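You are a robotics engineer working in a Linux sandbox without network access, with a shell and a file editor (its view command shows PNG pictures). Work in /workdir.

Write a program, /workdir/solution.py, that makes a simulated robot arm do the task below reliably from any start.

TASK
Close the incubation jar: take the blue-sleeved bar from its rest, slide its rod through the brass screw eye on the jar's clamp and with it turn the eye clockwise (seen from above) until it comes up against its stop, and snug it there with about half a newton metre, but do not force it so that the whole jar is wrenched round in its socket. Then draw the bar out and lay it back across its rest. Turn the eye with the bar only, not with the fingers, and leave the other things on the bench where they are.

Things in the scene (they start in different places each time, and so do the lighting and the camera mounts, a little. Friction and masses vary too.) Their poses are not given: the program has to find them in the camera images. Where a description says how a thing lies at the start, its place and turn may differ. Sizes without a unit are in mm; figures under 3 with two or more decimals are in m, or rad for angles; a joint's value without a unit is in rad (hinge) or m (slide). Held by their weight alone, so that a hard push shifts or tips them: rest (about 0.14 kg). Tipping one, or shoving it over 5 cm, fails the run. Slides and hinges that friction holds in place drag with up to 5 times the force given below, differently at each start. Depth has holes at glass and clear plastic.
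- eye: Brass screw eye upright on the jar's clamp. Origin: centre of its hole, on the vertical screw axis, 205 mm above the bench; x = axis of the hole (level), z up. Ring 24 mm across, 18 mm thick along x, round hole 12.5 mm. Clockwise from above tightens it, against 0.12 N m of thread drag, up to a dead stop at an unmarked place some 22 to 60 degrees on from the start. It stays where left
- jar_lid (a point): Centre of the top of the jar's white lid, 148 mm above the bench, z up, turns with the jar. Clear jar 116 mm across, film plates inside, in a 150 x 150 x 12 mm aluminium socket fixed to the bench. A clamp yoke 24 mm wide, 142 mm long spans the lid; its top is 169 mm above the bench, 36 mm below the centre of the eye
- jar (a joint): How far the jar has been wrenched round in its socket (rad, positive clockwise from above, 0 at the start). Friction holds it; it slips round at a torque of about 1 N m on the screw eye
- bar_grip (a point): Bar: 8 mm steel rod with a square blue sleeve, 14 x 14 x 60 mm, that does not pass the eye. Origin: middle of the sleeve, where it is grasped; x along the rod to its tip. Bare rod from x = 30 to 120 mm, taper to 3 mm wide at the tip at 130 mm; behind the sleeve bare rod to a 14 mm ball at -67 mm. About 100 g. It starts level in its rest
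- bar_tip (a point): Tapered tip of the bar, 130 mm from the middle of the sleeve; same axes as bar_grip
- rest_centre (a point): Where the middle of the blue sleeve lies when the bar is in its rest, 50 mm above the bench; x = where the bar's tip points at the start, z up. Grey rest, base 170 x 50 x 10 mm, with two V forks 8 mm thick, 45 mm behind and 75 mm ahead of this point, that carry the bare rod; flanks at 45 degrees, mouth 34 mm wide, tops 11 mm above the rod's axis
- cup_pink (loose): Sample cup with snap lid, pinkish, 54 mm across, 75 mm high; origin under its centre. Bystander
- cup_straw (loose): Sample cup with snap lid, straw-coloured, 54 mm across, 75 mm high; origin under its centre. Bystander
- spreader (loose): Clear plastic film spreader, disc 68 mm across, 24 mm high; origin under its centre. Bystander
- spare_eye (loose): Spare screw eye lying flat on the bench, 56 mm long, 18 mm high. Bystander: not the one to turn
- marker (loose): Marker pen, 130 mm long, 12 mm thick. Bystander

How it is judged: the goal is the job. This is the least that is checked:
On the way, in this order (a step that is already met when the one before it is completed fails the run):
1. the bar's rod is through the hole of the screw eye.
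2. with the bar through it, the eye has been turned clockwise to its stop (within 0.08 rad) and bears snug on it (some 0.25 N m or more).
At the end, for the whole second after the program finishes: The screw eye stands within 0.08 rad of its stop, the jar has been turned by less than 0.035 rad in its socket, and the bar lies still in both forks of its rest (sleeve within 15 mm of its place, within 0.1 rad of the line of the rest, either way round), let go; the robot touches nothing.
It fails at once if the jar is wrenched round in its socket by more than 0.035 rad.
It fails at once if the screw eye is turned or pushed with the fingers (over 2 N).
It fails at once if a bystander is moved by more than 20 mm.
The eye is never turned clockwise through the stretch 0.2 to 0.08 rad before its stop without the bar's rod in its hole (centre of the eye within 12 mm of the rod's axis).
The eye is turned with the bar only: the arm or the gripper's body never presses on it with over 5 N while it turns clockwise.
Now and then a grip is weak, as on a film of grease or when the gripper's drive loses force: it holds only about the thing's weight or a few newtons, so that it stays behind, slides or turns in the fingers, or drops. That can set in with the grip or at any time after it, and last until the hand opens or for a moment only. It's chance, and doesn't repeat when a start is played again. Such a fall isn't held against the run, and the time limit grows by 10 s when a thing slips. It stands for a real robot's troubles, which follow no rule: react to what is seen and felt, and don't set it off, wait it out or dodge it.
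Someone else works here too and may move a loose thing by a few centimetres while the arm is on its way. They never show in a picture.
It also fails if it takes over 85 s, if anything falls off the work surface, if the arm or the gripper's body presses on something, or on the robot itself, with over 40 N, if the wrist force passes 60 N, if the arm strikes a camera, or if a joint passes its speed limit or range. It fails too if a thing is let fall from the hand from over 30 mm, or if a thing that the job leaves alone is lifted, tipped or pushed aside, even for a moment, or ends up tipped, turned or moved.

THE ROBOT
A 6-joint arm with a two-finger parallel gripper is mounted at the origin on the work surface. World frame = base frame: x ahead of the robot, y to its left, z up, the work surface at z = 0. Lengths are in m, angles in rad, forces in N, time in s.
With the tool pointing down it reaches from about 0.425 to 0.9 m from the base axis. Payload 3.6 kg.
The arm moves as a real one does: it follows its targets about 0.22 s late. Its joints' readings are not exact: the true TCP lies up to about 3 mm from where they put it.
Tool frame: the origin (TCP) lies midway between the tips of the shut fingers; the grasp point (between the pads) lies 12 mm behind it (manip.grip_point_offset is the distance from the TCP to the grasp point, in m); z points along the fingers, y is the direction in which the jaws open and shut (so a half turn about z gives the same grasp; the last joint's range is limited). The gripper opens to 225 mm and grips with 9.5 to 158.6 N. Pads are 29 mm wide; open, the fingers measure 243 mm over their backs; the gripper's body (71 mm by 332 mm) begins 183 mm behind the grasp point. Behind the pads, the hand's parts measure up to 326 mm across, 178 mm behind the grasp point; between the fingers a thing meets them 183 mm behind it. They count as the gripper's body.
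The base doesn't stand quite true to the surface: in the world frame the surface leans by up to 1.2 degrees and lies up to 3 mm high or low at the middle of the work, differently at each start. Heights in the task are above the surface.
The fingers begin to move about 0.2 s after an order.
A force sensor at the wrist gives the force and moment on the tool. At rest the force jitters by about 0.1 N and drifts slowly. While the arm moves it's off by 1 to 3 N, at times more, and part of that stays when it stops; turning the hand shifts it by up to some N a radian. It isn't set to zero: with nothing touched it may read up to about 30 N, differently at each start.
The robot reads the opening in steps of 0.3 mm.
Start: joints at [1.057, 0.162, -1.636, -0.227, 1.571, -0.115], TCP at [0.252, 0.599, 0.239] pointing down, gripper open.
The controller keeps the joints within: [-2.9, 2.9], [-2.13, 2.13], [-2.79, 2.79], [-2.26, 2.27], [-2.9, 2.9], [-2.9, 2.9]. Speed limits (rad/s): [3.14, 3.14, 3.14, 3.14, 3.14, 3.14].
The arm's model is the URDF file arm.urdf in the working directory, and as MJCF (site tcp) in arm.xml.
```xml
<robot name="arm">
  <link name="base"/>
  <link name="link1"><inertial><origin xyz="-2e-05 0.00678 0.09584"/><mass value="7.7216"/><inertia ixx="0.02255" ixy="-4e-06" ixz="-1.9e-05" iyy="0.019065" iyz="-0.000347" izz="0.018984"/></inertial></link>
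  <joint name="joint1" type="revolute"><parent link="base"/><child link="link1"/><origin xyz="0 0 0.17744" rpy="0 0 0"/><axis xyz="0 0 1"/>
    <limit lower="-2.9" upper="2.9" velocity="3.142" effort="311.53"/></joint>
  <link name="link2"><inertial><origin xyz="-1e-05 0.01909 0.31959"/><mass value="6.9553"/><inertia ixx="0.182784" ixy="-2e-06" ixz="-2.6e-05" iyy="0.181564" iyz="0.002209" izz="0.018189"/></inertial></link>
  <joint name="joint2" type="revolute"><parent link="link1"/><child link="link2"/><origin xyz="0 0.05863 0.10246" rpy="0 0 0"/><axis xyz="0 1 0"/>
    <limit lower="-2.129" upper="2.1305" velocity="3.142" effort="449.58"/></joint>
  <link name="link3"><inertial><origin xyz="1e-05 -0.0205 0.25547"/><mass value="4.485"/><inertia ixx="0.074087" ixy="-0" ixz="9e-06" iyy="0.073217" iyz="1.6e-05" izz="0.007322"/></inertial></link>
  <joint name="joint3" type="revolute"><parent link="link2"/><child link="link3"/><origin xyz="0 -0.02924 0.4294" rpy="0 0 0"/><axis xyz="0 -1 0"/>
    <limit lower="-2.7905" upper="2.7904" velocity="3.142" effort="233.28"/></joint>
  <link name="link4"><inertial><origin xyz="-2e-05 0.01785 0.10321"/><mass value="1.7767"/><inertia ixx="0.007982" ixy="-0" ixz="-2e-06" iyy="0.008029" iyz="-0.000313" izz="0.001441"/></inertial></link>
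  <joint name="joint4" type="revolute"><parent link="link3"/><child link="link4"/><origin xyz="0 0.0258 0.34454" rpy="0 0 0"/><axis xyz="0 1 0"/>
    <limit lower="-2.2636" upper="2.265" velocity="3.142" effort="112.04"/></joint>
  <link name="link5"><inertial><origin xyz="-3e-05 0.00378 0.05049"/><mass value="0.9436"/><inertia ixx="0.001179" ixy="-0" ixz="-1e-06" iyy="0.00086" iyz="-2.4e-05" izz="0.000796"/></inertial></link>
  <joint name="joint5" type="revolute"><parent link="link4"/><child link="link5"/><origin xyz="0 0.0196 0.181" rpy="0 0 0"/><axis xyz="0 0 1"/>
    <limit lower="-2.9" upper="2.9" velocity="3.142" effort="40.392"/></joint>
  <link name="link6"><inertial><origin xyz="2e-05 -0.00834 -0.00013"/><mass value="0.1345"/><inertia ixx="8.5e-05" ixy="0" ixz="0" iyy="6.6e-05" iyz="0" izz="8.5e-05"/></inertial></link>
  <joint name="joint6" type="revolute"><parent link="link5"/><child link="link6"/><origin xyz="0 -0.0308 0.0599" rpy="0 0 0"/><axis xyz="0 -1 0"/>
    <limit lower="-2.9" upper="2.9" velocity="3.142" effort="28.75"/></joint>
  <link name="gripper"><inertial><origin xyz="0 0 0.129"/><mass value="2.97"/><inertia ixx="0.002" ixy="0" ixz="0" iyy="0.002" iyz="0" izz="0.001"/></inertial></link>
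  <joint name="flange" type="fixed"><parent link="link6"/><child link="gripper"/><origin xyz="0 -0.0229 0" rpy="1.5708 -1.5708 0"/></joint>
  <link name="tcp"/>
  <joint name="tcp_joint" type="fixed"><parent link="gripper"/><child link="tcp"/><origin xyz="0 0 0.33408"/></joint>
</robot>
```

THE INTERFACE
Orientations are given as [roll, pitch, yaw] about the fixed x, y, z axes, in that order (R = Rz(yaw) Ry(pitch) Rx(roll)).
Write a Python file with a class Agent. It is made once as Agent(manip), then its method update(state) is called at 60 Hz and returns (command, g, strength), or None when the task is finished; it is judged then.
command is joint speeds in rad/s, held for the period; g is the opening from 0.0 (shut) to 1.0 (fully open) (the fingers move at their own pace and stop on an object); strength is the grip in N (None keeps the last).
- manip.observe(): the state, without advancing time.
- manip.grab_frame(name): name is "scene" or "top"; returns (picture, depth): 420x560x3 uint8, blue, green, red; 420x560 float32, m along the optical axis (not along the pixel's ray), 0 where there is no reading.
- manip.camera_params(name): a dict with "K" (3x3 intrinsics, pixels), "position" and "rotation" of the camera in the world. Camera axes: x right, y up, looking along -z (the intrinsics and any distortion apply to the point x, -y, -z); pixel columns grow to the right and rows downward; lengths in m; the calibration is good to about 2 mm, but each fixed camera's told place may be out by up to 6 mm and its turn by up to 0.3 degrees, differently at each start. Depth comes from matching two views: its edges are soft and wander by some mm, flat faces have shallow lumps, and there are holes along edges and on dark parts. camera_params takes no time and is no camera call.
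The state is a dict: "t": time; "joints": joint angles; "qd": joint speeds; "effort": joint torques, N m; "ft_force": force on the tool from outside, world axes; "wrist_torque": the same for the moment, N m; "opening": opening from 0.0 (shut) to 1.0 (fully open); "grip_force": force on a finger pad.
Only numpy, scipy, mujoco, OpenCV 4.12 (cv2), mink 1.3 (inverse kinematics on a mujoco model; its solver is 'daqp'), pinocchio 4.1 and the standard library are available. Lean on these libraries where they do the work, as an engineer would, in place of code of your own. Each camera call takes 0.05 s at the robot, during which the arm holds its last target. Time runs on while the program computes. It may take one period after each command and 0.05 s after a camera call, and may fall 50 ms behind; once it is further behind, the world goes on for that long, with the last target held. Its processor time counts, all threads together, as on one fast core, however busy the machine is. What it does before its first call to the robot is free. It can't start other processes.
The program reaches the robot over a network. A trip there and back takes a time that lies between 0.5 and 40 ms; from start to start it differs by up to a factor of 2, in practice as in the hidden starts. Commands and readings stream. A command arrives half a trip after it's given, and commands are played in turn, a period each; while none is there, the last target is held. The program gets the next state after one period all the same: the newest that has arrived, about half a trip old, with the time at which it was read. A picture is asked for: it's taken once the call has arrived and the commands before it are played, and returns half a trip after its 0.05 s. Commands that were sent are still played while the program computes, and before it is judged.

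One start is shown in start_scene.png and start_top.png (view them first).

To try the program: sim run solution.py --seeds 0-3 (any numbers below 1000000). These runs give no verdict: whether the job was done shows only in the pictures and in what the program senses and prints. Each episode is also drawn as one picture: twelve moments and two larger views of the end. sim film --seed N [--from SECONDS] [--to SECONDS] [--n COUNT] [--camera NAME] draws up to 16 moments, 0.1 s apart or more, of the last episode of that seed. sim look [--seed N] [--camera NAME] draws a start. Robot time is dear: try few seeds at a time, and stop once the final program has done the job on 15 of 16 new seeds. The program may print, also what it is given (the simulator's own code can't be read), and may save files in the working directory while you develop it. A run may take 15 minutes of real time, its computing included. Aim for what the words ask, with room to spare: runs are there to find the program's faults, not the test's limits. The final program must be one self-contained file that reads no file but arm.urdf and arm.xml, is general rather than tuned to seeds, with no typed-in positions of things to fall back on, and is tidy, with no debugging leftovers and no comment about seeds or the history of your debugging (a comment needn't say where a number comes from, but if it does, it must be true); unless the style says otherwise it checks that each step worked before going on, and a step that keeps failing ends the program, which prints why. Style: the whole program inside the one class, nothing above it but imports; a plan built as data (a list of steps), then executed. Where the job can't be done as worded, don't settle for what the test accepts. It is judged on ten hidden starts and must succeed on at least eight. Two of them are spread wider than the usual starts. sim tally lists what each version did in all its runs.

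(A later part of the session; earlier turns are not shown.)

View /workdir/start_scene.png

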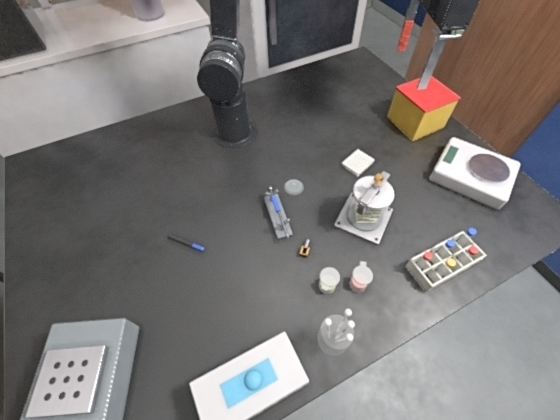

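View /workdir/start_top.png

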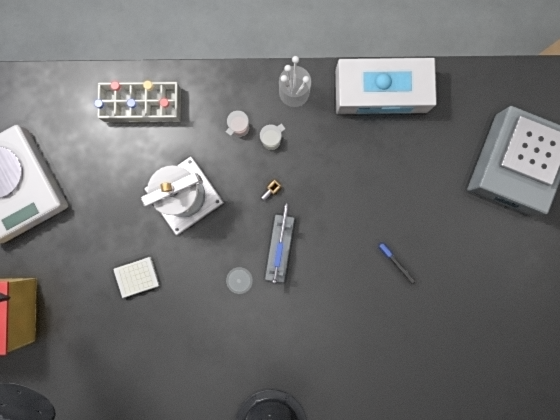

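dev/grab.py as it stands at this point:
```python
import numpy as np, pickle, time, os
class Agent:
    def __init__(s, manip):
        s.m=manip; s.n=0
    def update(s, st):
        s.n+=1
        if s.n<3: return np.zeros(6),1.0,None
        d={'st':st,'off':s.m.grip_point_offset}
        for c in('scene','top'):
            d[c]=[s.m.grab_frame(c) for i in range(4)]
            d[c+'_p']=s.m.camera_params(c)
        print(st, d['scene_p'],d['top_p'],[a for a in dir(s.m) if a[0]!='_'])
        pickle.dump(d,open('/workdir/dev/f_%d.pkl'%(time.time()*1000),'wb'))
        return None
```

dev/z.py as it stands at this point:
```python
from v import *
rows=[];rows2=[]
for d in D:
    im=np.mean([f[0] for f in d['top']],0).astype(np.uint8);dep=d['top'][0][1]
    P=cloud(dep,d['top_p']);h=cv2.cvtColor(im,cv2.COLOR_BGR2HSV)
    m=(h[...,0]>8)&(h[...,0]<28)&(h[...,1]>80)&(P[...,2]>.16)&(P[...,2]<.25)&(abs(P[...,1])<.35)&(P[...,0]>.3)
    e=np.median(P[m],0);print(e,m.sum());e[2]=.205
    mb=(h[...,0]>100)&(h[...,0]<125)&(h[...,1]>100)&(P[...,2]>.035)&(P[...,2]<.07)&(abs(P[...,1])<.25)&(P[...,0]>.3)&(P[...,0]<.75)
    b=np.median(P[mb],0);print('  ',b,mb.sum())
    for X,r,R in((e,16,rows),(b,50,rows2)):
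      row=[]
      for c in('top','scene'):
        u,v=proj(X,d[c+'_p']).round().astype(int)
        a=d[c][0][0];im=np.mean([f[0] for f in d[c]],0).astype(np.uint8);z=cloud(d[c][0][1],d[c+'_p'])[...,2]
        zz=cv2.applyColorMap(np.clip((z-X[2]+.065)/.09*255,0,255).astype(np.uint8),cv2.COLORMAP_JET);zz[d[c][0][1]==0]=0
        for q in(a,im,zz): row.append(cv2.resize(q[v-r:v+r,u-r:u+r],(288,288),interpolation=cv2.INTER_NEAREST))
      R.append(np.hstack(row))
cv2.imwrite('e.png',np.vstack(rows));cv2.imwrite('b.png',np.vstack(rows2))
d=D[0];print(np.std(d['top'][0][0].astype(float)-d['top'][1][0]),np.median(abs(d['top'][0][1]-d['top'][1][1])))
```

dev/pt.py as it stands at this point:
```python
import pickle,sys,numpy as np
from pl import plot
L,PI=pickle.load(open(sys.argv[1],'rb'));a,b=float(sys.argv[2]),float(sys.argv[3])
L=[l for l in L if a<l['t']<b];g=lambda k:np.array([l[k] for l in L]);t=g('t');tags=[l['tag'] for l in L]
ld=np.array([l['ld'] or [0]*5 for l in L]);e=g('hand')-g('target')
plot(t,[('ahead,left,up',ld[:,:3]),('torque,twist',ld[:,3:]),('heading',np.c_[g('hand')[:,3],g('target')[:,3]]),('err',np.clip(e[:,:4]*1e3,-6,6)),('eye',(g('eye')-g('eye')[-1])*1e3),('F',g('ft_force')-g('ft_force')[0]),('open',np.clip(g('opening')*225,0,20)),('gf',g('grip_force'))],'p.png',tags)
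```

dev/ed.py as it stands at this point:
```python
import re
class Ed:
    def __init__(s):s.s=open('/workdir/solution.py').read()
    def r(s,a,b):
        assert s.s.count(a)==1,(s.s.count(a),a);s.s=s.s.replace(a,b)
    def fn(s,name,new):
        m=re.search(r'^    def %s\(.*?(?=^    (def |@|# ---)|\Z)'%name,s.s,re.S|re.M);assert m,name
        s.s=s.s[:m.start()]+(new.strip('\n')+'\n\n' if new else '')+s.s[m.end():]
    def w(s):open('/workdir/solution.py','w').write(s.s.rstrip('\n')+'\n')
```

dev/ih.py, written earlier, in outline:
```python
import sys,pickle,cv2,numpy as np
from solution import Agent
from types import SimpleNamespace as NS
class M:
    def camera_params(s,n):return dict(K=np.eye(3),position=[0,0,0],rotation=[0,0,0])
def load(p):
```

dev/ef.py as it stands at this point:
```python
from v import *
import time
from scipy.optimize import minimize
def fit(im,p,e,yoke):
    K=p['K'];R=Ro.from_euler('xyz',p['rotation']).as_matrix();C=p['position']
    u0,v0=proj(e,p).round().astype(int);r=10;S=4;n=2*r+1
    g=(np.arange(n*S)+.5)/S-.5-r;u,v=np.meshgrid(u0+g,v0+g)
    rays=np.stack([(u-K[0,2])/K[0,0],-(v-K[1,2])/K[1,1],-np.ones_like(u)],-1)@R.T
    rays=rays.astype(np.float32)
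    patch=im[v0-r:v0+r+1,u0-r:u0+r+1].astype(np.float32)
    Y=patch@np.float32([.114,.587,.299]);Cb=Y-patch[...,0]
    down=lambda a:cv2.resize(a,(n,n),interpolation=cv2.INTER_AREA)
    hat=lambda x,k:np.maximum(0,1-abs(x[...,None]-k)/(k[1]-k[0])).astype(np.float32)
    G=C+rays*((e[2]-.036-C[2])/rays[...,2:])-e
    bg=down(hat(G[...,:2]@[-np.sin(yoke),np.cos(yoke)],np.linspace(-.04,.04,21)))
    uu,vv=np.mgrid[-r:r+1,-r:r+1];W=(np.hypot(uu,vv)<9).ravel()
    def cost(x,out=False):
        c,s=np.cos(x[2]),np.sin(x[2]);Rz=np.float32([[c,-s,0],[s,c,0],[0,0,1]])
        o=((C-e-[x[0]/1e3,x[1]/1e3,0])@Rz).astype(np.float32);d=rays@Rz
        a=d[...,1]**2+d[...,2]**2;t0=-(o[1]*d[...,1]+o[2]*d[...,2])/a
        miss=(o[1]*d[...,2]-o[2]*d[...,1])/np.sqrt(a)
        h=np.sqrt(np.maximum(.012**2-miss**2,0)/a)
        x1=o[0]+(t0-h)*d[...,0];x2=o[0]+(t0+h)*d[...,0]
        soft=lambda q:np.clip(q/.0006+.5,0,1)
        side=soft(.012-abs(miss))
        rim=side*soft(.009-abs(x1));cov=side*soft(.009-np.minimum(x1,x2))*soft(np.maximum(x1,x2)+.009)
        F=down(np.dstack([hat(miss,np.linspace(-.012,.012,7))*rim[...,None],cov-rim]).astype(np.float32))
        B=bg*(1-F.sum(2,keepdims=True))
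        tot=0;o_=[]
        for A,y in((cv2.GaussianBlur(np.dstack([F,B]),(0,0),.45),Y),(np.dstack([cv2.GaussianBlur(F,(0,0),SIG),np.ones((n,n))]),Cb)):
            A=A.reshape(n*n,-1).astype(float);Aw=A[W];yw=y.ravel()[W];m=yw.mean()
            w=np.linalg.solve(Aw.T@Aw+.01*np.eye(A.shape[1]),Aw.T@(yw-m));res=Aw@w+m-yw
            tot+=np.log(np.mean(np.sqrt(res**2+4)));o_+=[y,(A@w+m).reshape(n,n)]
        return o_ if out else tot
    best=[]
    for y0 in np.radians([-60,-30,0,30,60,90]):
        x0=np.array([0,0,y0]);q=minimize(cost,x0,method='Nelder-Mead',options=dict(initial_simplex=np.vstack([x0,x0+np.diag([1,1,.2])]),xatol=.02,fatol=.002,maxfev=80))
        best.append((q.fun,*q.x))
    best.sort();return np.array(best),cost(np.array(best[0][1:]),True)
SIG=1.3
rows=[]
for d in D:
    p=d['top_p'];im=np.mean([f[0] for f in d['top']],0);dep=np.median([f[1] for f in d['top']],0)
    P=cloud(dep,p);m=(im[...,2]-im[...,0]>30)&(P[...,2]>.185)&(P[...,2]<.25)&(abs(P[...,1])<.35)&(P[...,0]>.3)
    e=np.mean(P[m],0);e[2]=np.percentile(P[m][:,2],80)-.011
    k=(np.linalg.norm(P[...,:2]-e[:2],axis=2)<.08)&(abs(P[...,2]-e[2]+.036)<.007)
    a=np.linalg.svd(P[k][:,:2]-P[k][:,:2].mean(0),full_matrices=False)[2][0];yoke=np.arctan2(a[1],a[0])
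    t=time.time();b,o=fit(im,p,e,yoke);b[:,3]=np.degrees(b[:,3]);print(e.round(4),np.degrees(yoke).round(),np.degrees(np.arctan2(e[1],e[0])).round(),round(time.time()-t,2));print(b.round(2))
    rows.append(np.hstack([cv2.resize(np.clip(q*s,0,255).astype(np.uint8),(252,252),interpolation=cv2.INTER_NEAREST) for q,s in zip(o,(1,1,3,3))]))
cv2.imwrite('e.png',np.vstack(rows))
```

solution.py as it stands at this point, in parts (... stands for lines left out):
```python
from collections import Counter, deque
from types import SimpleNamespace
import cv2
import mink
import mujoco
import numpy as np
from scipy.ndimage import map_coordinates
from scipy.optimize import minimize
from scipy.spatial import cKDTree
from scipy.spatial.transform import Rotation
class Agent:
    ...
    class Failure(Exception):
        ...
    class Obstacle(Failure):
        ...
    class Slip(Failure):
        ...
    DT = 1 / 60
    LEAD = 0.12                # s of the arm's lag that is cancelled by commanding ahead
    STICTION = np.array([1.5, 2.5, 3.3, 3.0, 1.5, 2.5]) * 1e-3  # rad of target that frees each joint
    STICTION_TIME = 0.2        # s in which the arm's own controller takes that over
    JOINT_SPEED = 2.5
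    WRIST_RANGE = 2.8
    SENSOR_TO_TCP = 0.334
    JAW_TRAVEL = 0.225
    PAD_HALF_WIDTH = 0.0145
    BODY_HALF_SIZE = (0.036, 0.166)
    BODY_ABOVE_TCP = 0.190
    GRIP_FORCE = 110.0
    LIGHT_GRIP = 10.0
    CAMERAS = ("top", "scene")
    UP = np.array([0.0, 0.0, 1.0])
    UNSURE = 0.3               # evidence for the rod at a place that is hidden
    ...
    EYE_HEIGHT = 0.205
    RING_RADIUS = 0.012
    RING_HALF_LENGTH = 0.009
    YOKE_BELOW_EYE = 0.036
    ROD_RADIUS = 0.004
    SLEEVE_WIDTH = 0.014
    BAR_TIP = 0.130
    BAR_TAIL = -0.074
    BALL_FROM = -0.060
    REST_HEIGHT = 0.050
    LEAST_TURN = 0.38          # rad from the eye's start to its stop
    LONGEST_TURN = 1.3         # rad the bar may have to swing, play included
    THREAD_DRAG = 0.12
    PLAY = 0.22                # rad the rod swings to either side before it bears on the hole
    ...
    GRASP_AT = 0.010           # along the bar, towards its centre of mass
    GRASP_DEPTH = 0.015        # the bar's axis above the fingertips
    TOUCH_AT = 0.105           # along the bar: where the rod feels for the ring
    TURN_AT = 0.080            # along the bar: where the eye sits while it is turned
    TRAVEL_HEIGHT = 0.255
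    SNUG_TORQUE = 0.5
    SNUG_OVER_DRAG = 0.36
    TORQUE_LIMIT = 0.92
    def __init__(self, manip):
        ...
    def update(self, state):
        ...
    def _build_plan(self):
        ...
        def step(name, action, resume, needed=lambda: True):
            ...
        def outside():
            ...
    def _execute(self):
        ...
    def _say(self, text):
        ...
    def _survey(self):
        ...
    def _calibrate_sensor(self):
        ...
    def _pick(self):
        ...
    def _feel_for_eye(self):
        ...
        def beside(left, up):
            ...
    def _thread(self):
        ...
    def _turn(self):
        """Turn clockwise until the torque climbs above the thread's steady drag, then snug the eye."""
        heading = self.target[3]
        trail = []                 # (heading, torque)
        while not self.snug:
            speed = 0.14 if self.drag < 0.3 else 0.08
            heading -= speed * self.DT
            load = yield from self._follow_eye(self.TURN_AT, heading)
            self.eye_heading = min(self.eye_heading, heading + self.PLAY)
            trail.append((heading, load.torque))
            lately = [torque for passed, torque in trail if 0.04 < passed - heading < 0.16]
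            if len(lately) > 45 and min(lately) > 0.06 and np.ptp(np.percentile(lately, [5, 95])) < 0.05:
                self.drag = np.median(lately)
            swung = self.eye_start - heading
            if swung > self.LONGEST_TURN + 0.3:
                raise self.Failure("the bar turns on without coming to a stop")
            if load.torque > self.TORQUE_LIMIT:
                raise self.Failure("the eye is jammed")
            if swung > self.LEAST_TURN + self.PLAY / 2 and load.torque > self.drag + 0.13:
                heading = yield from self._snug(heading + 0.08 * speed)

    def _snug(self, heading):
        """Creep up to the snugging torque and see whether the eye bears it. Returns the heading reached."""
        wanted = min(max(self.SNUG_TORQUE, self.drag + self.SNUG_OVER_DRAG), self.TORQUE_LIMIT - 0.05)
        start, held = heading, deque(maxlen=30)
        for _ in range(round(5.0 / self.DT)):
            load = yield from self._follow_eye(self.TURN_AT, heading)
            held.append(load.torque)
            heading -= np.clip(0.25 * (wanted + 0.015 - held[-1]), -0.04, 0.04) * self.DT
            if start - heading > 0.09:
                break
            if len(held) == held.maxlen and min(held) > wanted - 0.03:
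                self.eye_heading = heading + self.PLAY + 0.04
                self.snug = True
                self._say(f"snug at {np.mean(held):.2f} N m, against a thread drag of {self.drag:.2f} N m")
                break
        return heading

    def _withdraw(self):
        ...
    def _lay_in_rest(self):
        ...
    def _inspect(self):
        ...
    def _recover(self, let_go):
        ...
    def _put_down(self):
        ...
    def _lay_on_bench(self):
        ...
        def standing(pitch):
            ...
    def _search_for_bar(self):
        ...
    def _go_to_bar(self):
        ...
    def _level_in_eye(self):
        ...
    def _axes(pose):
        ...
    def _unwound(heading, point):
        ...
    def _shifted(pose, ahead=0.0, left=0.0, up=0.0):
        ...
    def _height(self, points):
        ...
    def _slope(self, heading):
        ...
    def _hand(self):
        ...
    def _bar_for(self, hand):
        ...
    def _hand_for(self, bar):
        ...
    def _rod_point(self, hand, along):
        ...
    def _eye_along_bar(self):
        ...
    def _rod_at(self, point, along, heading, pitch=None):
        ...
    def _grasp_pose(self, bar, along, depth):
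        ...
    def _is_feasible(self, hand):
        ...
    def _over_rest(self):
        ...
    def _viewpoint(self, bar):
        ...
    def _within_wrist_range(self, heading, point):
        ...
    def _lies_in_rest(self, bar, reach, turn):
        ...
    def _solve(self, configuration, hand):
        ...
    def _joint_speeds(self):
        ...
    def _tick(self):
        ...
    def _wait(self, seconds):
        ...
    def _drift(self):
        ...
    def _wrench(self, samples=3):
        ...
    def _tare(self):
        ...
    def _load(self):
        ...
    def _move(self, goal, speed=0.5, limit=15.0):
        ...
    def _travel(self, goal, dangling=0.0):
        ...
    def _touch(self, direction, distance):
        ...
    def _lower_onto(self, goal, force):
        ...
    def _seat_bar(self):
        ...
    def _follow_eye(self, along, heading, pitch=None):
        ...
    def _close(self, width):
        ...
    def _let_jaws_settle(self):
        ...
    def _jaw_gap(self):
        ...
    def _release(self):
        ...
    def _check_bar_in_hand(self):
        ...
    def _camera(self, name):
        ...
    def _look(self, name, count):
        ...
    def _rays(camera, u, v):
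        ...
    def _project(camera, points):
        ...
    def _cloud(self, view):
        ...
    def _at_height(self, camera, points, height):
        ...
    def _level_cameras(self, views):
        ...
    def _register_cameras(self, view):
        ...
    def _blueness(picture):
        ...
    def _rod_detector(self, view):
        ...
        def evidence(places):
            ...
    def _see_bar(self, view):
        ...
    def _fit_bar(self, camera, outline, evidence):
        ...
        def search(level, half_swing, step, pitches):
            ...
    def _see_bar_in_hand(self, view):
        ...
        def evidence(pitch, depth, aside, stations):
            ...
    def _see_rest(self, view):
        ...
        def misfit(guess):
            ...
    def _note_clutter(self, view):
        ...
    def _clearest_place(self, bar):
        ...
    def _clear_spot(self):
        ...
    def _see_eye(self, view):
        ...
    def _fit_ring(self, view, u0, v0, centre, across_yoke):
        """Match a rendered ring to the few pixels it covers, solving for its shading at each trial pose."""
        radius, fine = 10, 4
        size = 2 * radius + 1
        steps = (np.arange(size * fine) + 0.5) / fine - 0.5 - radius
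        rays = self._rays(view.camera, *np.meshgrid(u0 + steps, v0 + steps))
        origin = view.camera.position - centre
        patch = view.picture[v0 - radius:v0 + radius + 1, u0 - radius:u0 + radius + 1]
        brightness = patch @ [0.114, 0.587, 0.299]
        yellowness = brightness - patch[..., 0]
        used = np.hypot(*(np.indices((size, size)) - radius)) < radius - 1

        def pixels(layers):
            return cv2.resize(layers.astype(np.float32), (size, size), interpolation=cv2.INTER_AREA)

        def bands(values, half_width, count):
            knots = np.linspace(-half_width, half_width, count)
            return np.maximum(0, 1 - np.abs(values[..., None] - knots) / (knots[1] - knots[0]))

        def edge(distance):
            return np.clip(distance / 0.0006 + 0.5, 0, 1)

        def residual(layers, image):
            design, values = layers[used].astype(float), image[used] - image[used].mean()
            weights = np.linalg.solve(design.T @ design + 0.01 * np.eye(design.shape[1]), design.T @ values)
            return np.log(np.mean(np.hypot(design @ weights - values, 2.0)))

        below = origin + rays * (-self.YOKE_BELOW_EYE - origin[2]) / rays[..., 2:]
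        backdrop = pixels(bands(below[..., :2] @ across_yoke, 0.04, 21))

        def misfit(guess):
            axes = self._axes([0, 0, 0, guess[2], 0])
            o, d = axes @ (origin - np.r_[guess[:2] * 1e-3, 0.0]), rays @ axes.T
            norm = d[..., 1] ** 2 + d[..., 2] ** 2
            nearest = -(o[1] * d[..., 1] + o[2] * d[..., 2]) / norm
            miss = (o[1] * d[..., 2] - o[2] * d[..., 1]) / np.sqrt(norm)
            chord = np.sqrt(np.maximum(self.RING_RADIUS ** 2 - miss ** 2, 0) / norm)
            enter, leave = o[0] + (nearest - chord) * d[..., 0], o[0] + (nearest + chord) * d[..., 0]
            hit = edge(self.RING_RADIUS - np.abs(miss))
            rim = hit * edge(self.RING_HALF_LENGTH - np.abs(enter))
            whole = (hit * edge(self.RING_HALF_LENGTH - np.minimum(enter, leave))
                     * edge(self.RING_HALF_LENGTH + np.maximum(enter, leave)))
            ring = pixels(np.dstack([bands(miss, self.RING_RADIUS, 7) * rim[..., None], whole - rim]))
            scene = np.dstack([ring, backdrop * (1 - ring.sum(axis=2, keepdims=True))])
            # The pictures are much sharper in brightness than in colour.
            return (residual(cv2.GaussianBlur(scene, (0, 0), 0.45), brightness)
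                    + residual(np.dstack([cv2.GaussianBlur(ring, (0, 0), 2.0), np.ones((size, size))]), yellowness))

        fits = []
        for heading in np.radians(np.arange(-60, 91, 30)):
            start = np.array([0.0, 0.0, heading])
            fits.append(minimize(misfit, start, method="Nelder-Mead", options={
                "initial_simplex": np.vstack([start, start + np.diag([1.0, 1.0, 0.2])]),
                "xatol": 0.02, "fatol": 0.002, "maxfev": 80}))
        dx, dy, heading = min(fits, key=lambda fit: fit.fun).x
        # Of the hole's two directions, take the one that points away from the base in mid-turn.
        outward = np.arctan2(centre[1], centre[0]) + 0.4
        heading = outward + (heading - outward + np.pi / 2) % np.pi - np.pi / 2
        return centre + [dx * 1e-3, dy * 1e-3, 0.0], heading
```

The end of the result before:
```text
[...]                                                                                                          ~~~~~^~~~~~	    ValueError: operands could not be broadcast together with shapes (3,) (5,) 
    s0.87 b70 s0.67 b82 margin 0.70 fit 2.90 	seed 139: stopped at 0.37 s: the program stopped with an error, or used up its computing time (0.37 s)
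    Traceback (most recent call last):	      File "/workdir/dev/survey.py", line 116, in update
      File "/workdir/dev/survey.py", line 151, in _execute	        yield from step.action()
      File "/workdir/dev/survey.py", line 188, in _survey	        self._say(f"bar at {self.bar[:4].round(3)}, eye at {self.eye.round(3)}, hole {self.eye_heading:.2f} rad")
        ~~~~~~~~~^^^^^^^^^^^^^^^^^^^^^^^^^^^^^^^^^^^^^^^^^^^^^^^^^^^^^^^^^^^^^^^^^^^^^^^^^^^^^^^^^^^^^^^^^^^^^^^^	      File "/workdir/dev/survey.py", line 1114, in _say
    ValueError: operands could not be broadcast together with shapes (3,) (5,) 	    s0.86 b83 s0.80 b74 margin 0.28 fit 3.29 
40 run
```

```bash
cd /workdir/dev; mkdir -p old; mv f_*.pkl old; sed -i 's/^        print(st.*//' grab.py; cd ..; for s in 8 100 136 131; do sim run dev/grab.py --seeds $s >/dev/null; done; cd dev; ls f_*; sed "s/^SIG=1.3/SIG=2.0/; s/;print(b.round(2))/;np.set_printoptions(suppress=True);print(b.round(2))/; s/zip(o,(1,1,3,3))\]/zip(o,(1,1,3,3))]+[]/" ef.py > ef2.py; python ef2.py; cp e.png e1.png; python z.py > /dev/null; python pt.py log_224481756.pkl 43 56
```

View /workdir/dev/e1.png

View /workdir/dev/e.png

View /workdir/dev/p.png

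```text
f_1799224570825.pkl
f_1799224574543.pkl
f_1799224577847.pkl
f_1799224581208.pkl
[0.5187 0.1822 0.207 ] 131.0 19.0 0.16
[[  3.04  -0.09   0.05  43.73]
 [  3.04  -0.18   0.04  43.87]
 [  3.04  -0.24  -0.04  44.16]
 [  3.49   1.33   1.3  -51.95]
 [  3.51  -0.32  -0.62 131.44]
 [  3.51  -0.3   -0.6  -48.48]]
[0.5997 0.2474 0.1993] -80.0 22.0 0.19
[[  3.36  -0.3   -2.27  -6.1 ]
 [  3.36  -0.33  -2.27  -6.05]
 [  3.39  -0.17  -0.15  -6.55]
 [  3.46   1.33  -0.48  84.37]
 [  3.46   1.34  -0.48  84.31]
 [  3.46   1.27  -0.41 -95.08]]
[0.4963 0.2309 0.2115] 114.0 25.0 0.17
[[  3.57   0.18  -0.5   11.9 ]
 [  3.57   0.16  -0.5   11.9 ]
 [  3.57   0.17  -0.5   11.96]
 [  3.64   0.97   0.23 -79.87]
 [  3.64   0.98   0.22 100.09]
 [  3.64   0.97   0.23 100.23]]
[0.5794 0.1794 0.1985] -75.0 17.0 0.17
[[  3.22   0.26  -0.58  13.17]
 [  3.22   0.28  -0.62  13.02]
 [  3.23   0.27  -0.65  13.47]
 [  3.45   2.4   -0.22  97.28]
 [  3.45   2.43  -0.22 -82.77]
 [  3.45   2.33  -0.26  96.53]]
```

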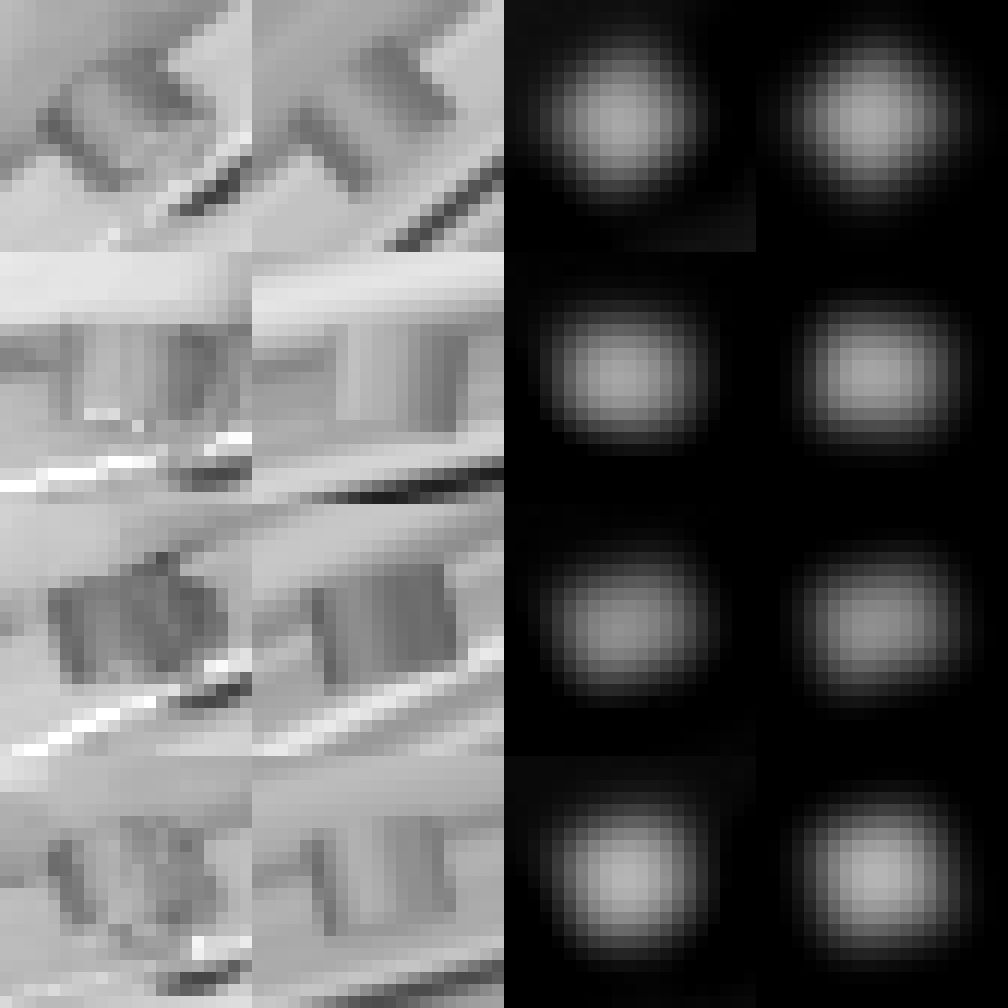

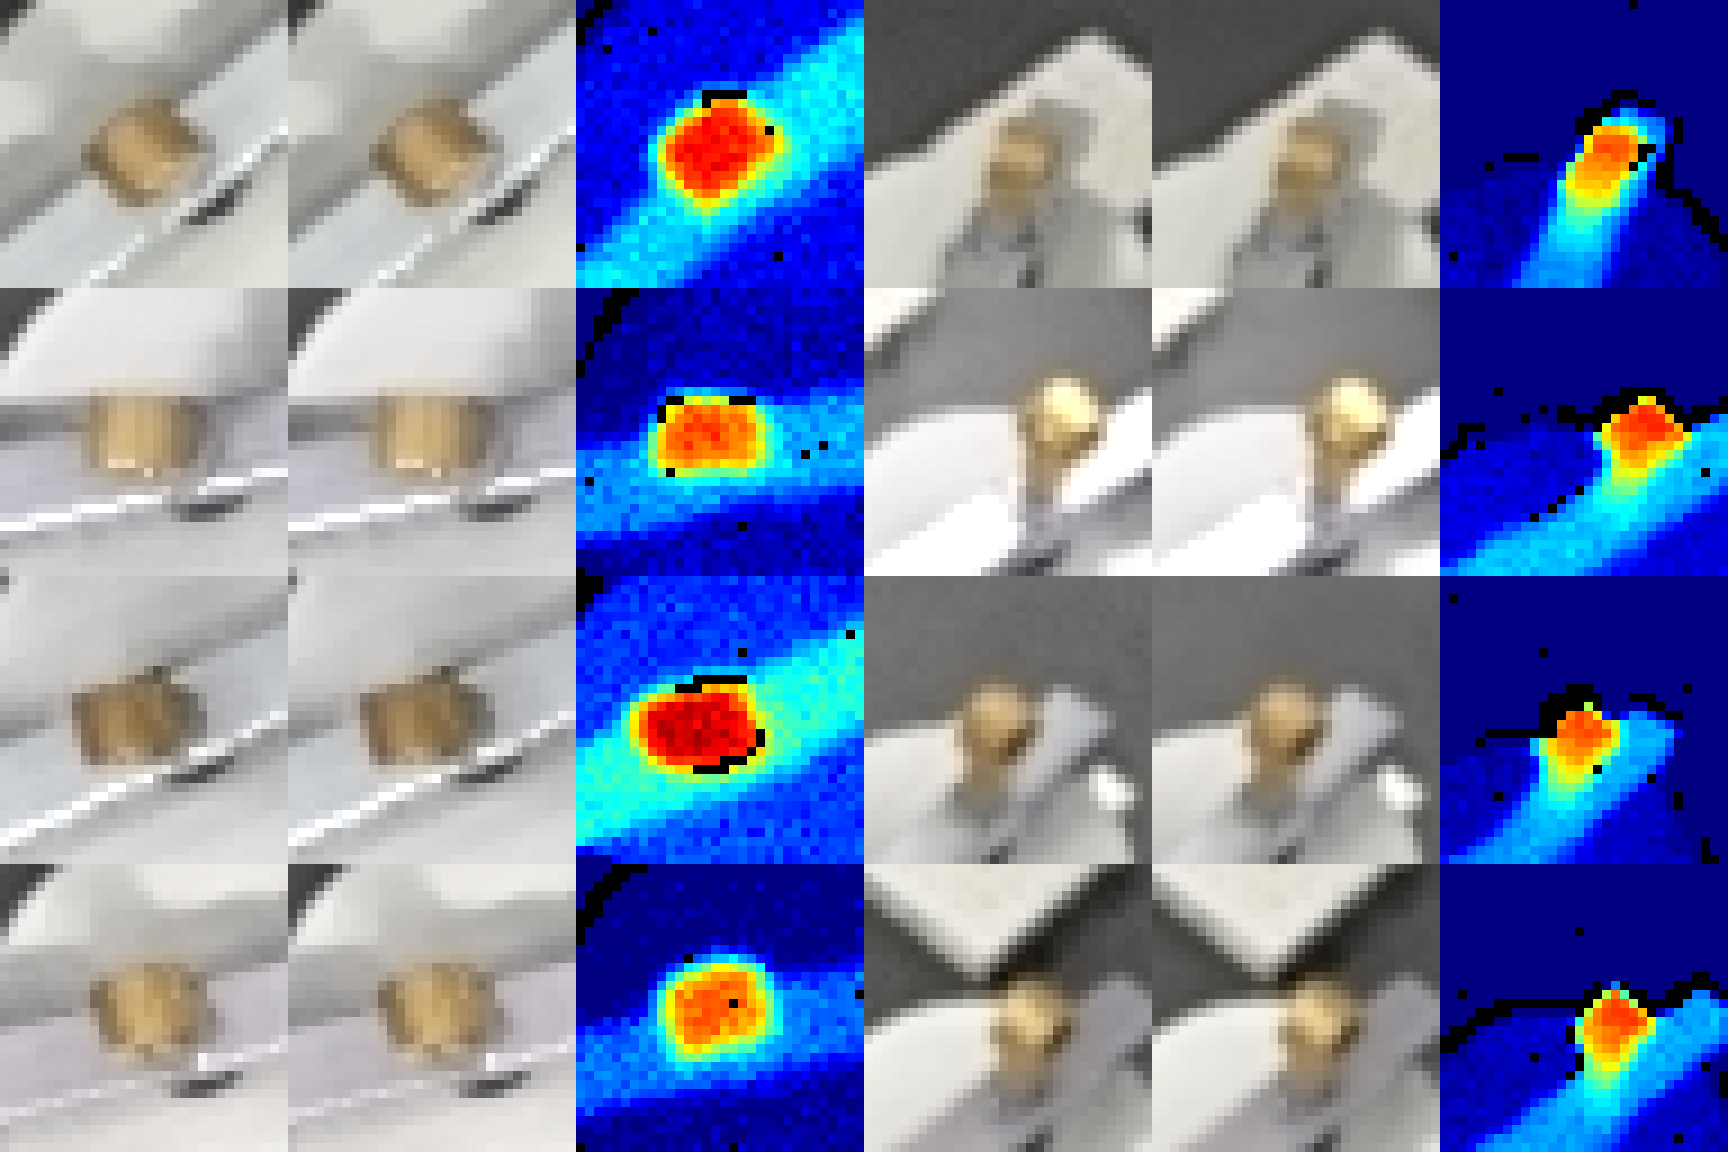

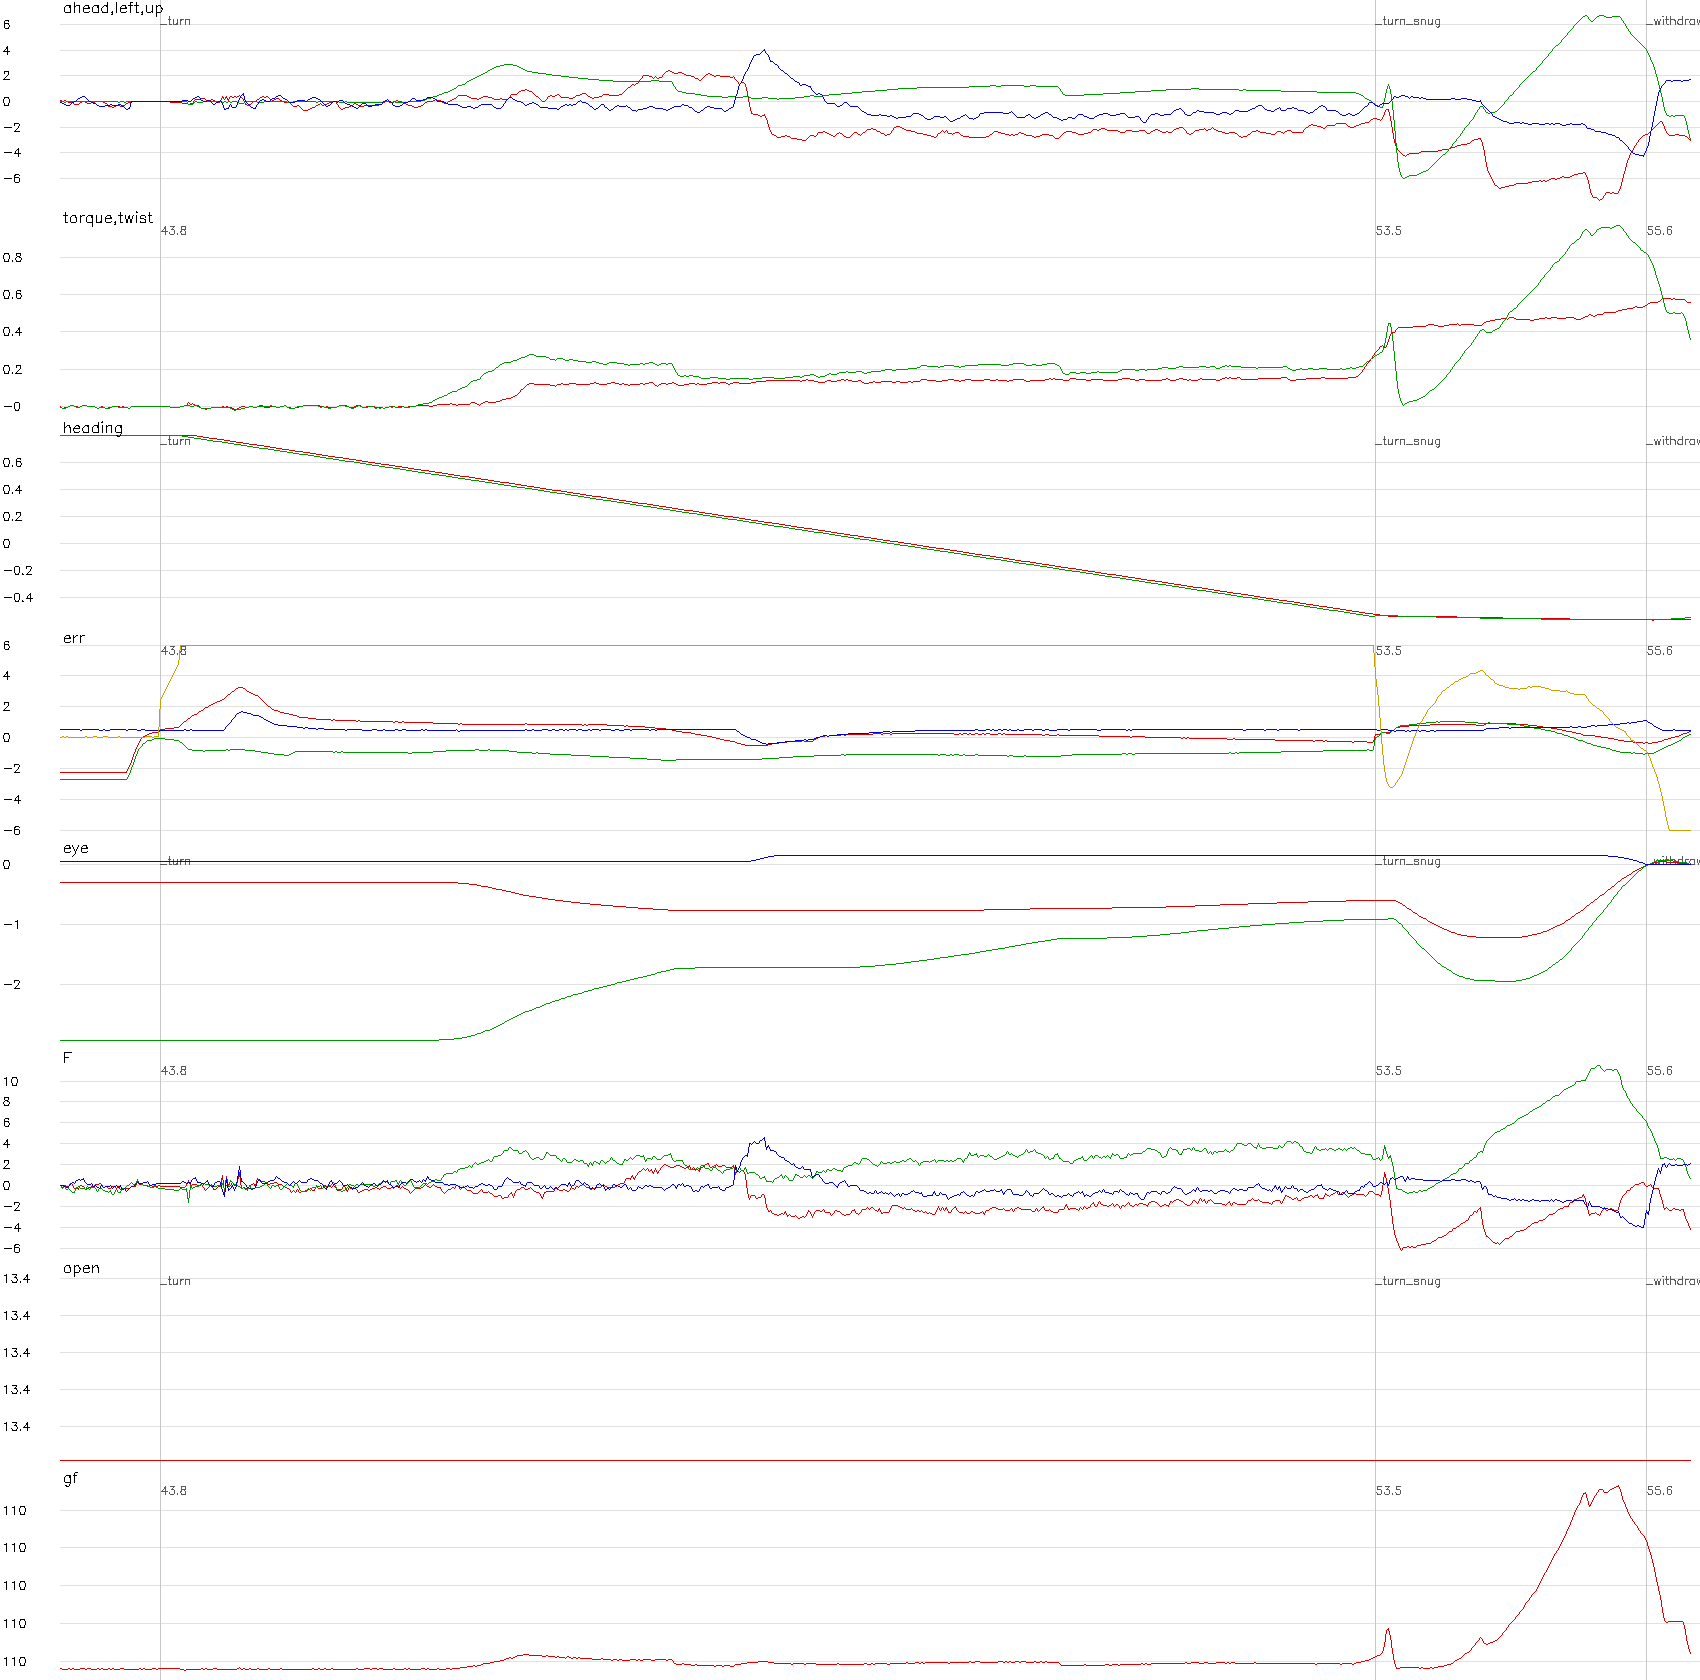

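```bash
cd /workdir/dev; cat > e12.py <<'E'
from ed import Ed
e=Ed()
e.r("self._snug(heading + 0.08 * speed)","self._snug(heading)")
e.r("""            heading -= np.clip(0.25 * (wanted + 0.015 - held[-1]), -0.04, 0.04) * self.DT
""","""            short = wanted + 0.015 - held[-1]
            if not -0.1 < short < 0.0:    # easing off a little too much torque would stir up the joints' play
                heading -= np.clip(0.25 * short, -0.04, 0.04) * self.DT
""".replace("easing off a little too much torque would stir up the joints' play","a slight excess is left: reversing the joints jars the rod"))
e.r("""        yellowness = brightness - patch[..., 0]
""","""        yellowness = brightness - patch[..., 0]
        relief = 1e3 * self._height(self._cloud(view)[window])
""")
e.r("""        patch = view.picture[v0 - radius:v0 + radius + 1, u0 - radius:u0 + radius + 1]
""","""        window = np.s_[v0 - radius:v0 + radius + 1, u0 - radius:u0 + radius + 1]
        patch = view.picture[window]
""")
e.r("""            design, values = layers[used].astype(float), image[used] - image[used].mean()
""","""            known = used & np.isfinite(image)
            design, values = layers[known].astype(float), image[known] - image[known].mean()
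""")
e.r("""            # The pictures are much sharper in brightness than in colour.
""","""            outline = np.dstack([ring.sum(axis=2), scene[..., ring.shape[2]:]])
            # The pictures are sharp in brightness, softer in depth and softest in colour.
""")
e.r("""brightness)
                    + residual""","""brightness)
                    + 0.5 * residual(cv2.GaussianBlur(outline, (0, 0), 0.8), relief)
                    + residual""")
e.w()
E
cp ../solution.py before.py; python e12.py; cat > cmp.py <<'E'
from ih import *
import glob,off
def cls(fn):
    src=open(fn).read().replace("        dx, dy, heading = min(fits, key=lambda fit: fit.fun).x\n","        dx, dy, heading = min(fits, key=lambda fit: fit.fun).x\n        b=min(f.fun for f in fits);self.mg=min([f.fun-b for f in fits if abs(np.sin(f.x[2]-heading))>.3]+[9])\n");ns={};exec(src,ns);ns['Agent']._say=lambda s,x:0;return ns['Agent']
C=[cls('dev/before.py'),cls('solution.py')]
for f in sorted(glob.glob('dev/f_*')+glob.glob('dev/old/f_*')):
    d=pickle.load(open(f,'rb'));o=[]
    for A in C:
        a=A(off.M(d));a.state=d['st'];list(a._survey());o.append('%.3f m%.2f'%(a.eye_heading,a.mg))
    print(f,o)
import ih
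for f in sorted(glob.glob('dev/log_*')):
    L,PI=pickle.load(open(f,'rb'));L=[l for l in L if l['tag'].startswith('_turn') and l['ld']]
    if not L:continue
    h=np.array([l['hand'][3] for l in L]);T=np.array([l['ld'][3] for l in L]);true=h[np.argmax(T>.08)]+.25
    o=[]
    for A in C:
        ih.Agent=A;p=dict(PI[0]);p['bench']=PI[2]['bench'];a,v=load(p);e,hd=a._see_eye(v);o.append('%.3f m%.2f'%(hd-true,a.mg))
    print(f,o)
E
python cmp.py
```

```text
dev/f_1799224570825.pkl ['0.797 m0.50', '0.764 m0.48']
dev/f_1799224574543.pkl ['-0.026 m0.12', '-0.077 m0.40']
dev/f_1799224577847.pkl ['0.206 m0.07', '0.289 m0.36']
dev/f_1799224581208.pkl ['0.229 m0.22', '0.269 m0.40']
dev/old/f_1799222868049.pkl ['-0.130 m0.14', '-0.111 m0.27']
dev/old/f_1799222868051.pkl ['0.439 m0.34', '0.443 m0.53']
dev/old/f_1799222868056.pkl ['0.289 m0.56', '0.294 m0.73']
dev/old/f_1799222868065.pkl ['0.197 m0.46', '0.223 m0.32']
dev/old/f_1799222870683.pkl ['-0.164 m0.23', '-0.105 m0.36']
dev/old/f_1799222870698.pkl ['-0.163 m0.35', '-0.197 m0.63']
dev/log_223818826.pkl ['0.473 m0.23', '0.511 m0.41']
dev/log_223824323.pkl ['-0.009 m0.36', '0.000 m0.72']
dev/log_223827320.pkl ['0.117 m0.50', '0.077 m0.51']
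dev/log_223848101.pkl ['0.054 m0.25', '0.024 m0.49']
dev/log_223965741.pkl ['0.094 m0.41', '0.106 m0.47']
dev/log_223966756.pkl ['0.002 m0.29', '-0.009 m0.53']
dev/log_223971812.pkl ['0.002 m0.23', '0.043 m0.41']
dev/log_224105712.pkl ['0.079 m0.35', '0.057 m0.67']
dev/log_224279055.pkl ['-0.039 m0.27', '0.029 m0.65']
dev/log_224294721.pkl ['0.052 m0.32', '0.051 m0.57']
dev/log_224304184.pkl ['0.034 m0.52', '0.030 m0.78']
dev/log_224383906.pkl ['-0.015 m0.29', '-0.026 m0.48']
dev/log_224463590.pkl ['-0.010 m0.29', '-0.021 m0.48']
dev/log_224466290.pkl ['-0.074 m0.31', '-0.073 m0.40']
dev/log_224481756.pkl ['0.121 m0.50', '0.077 m0.51']
```

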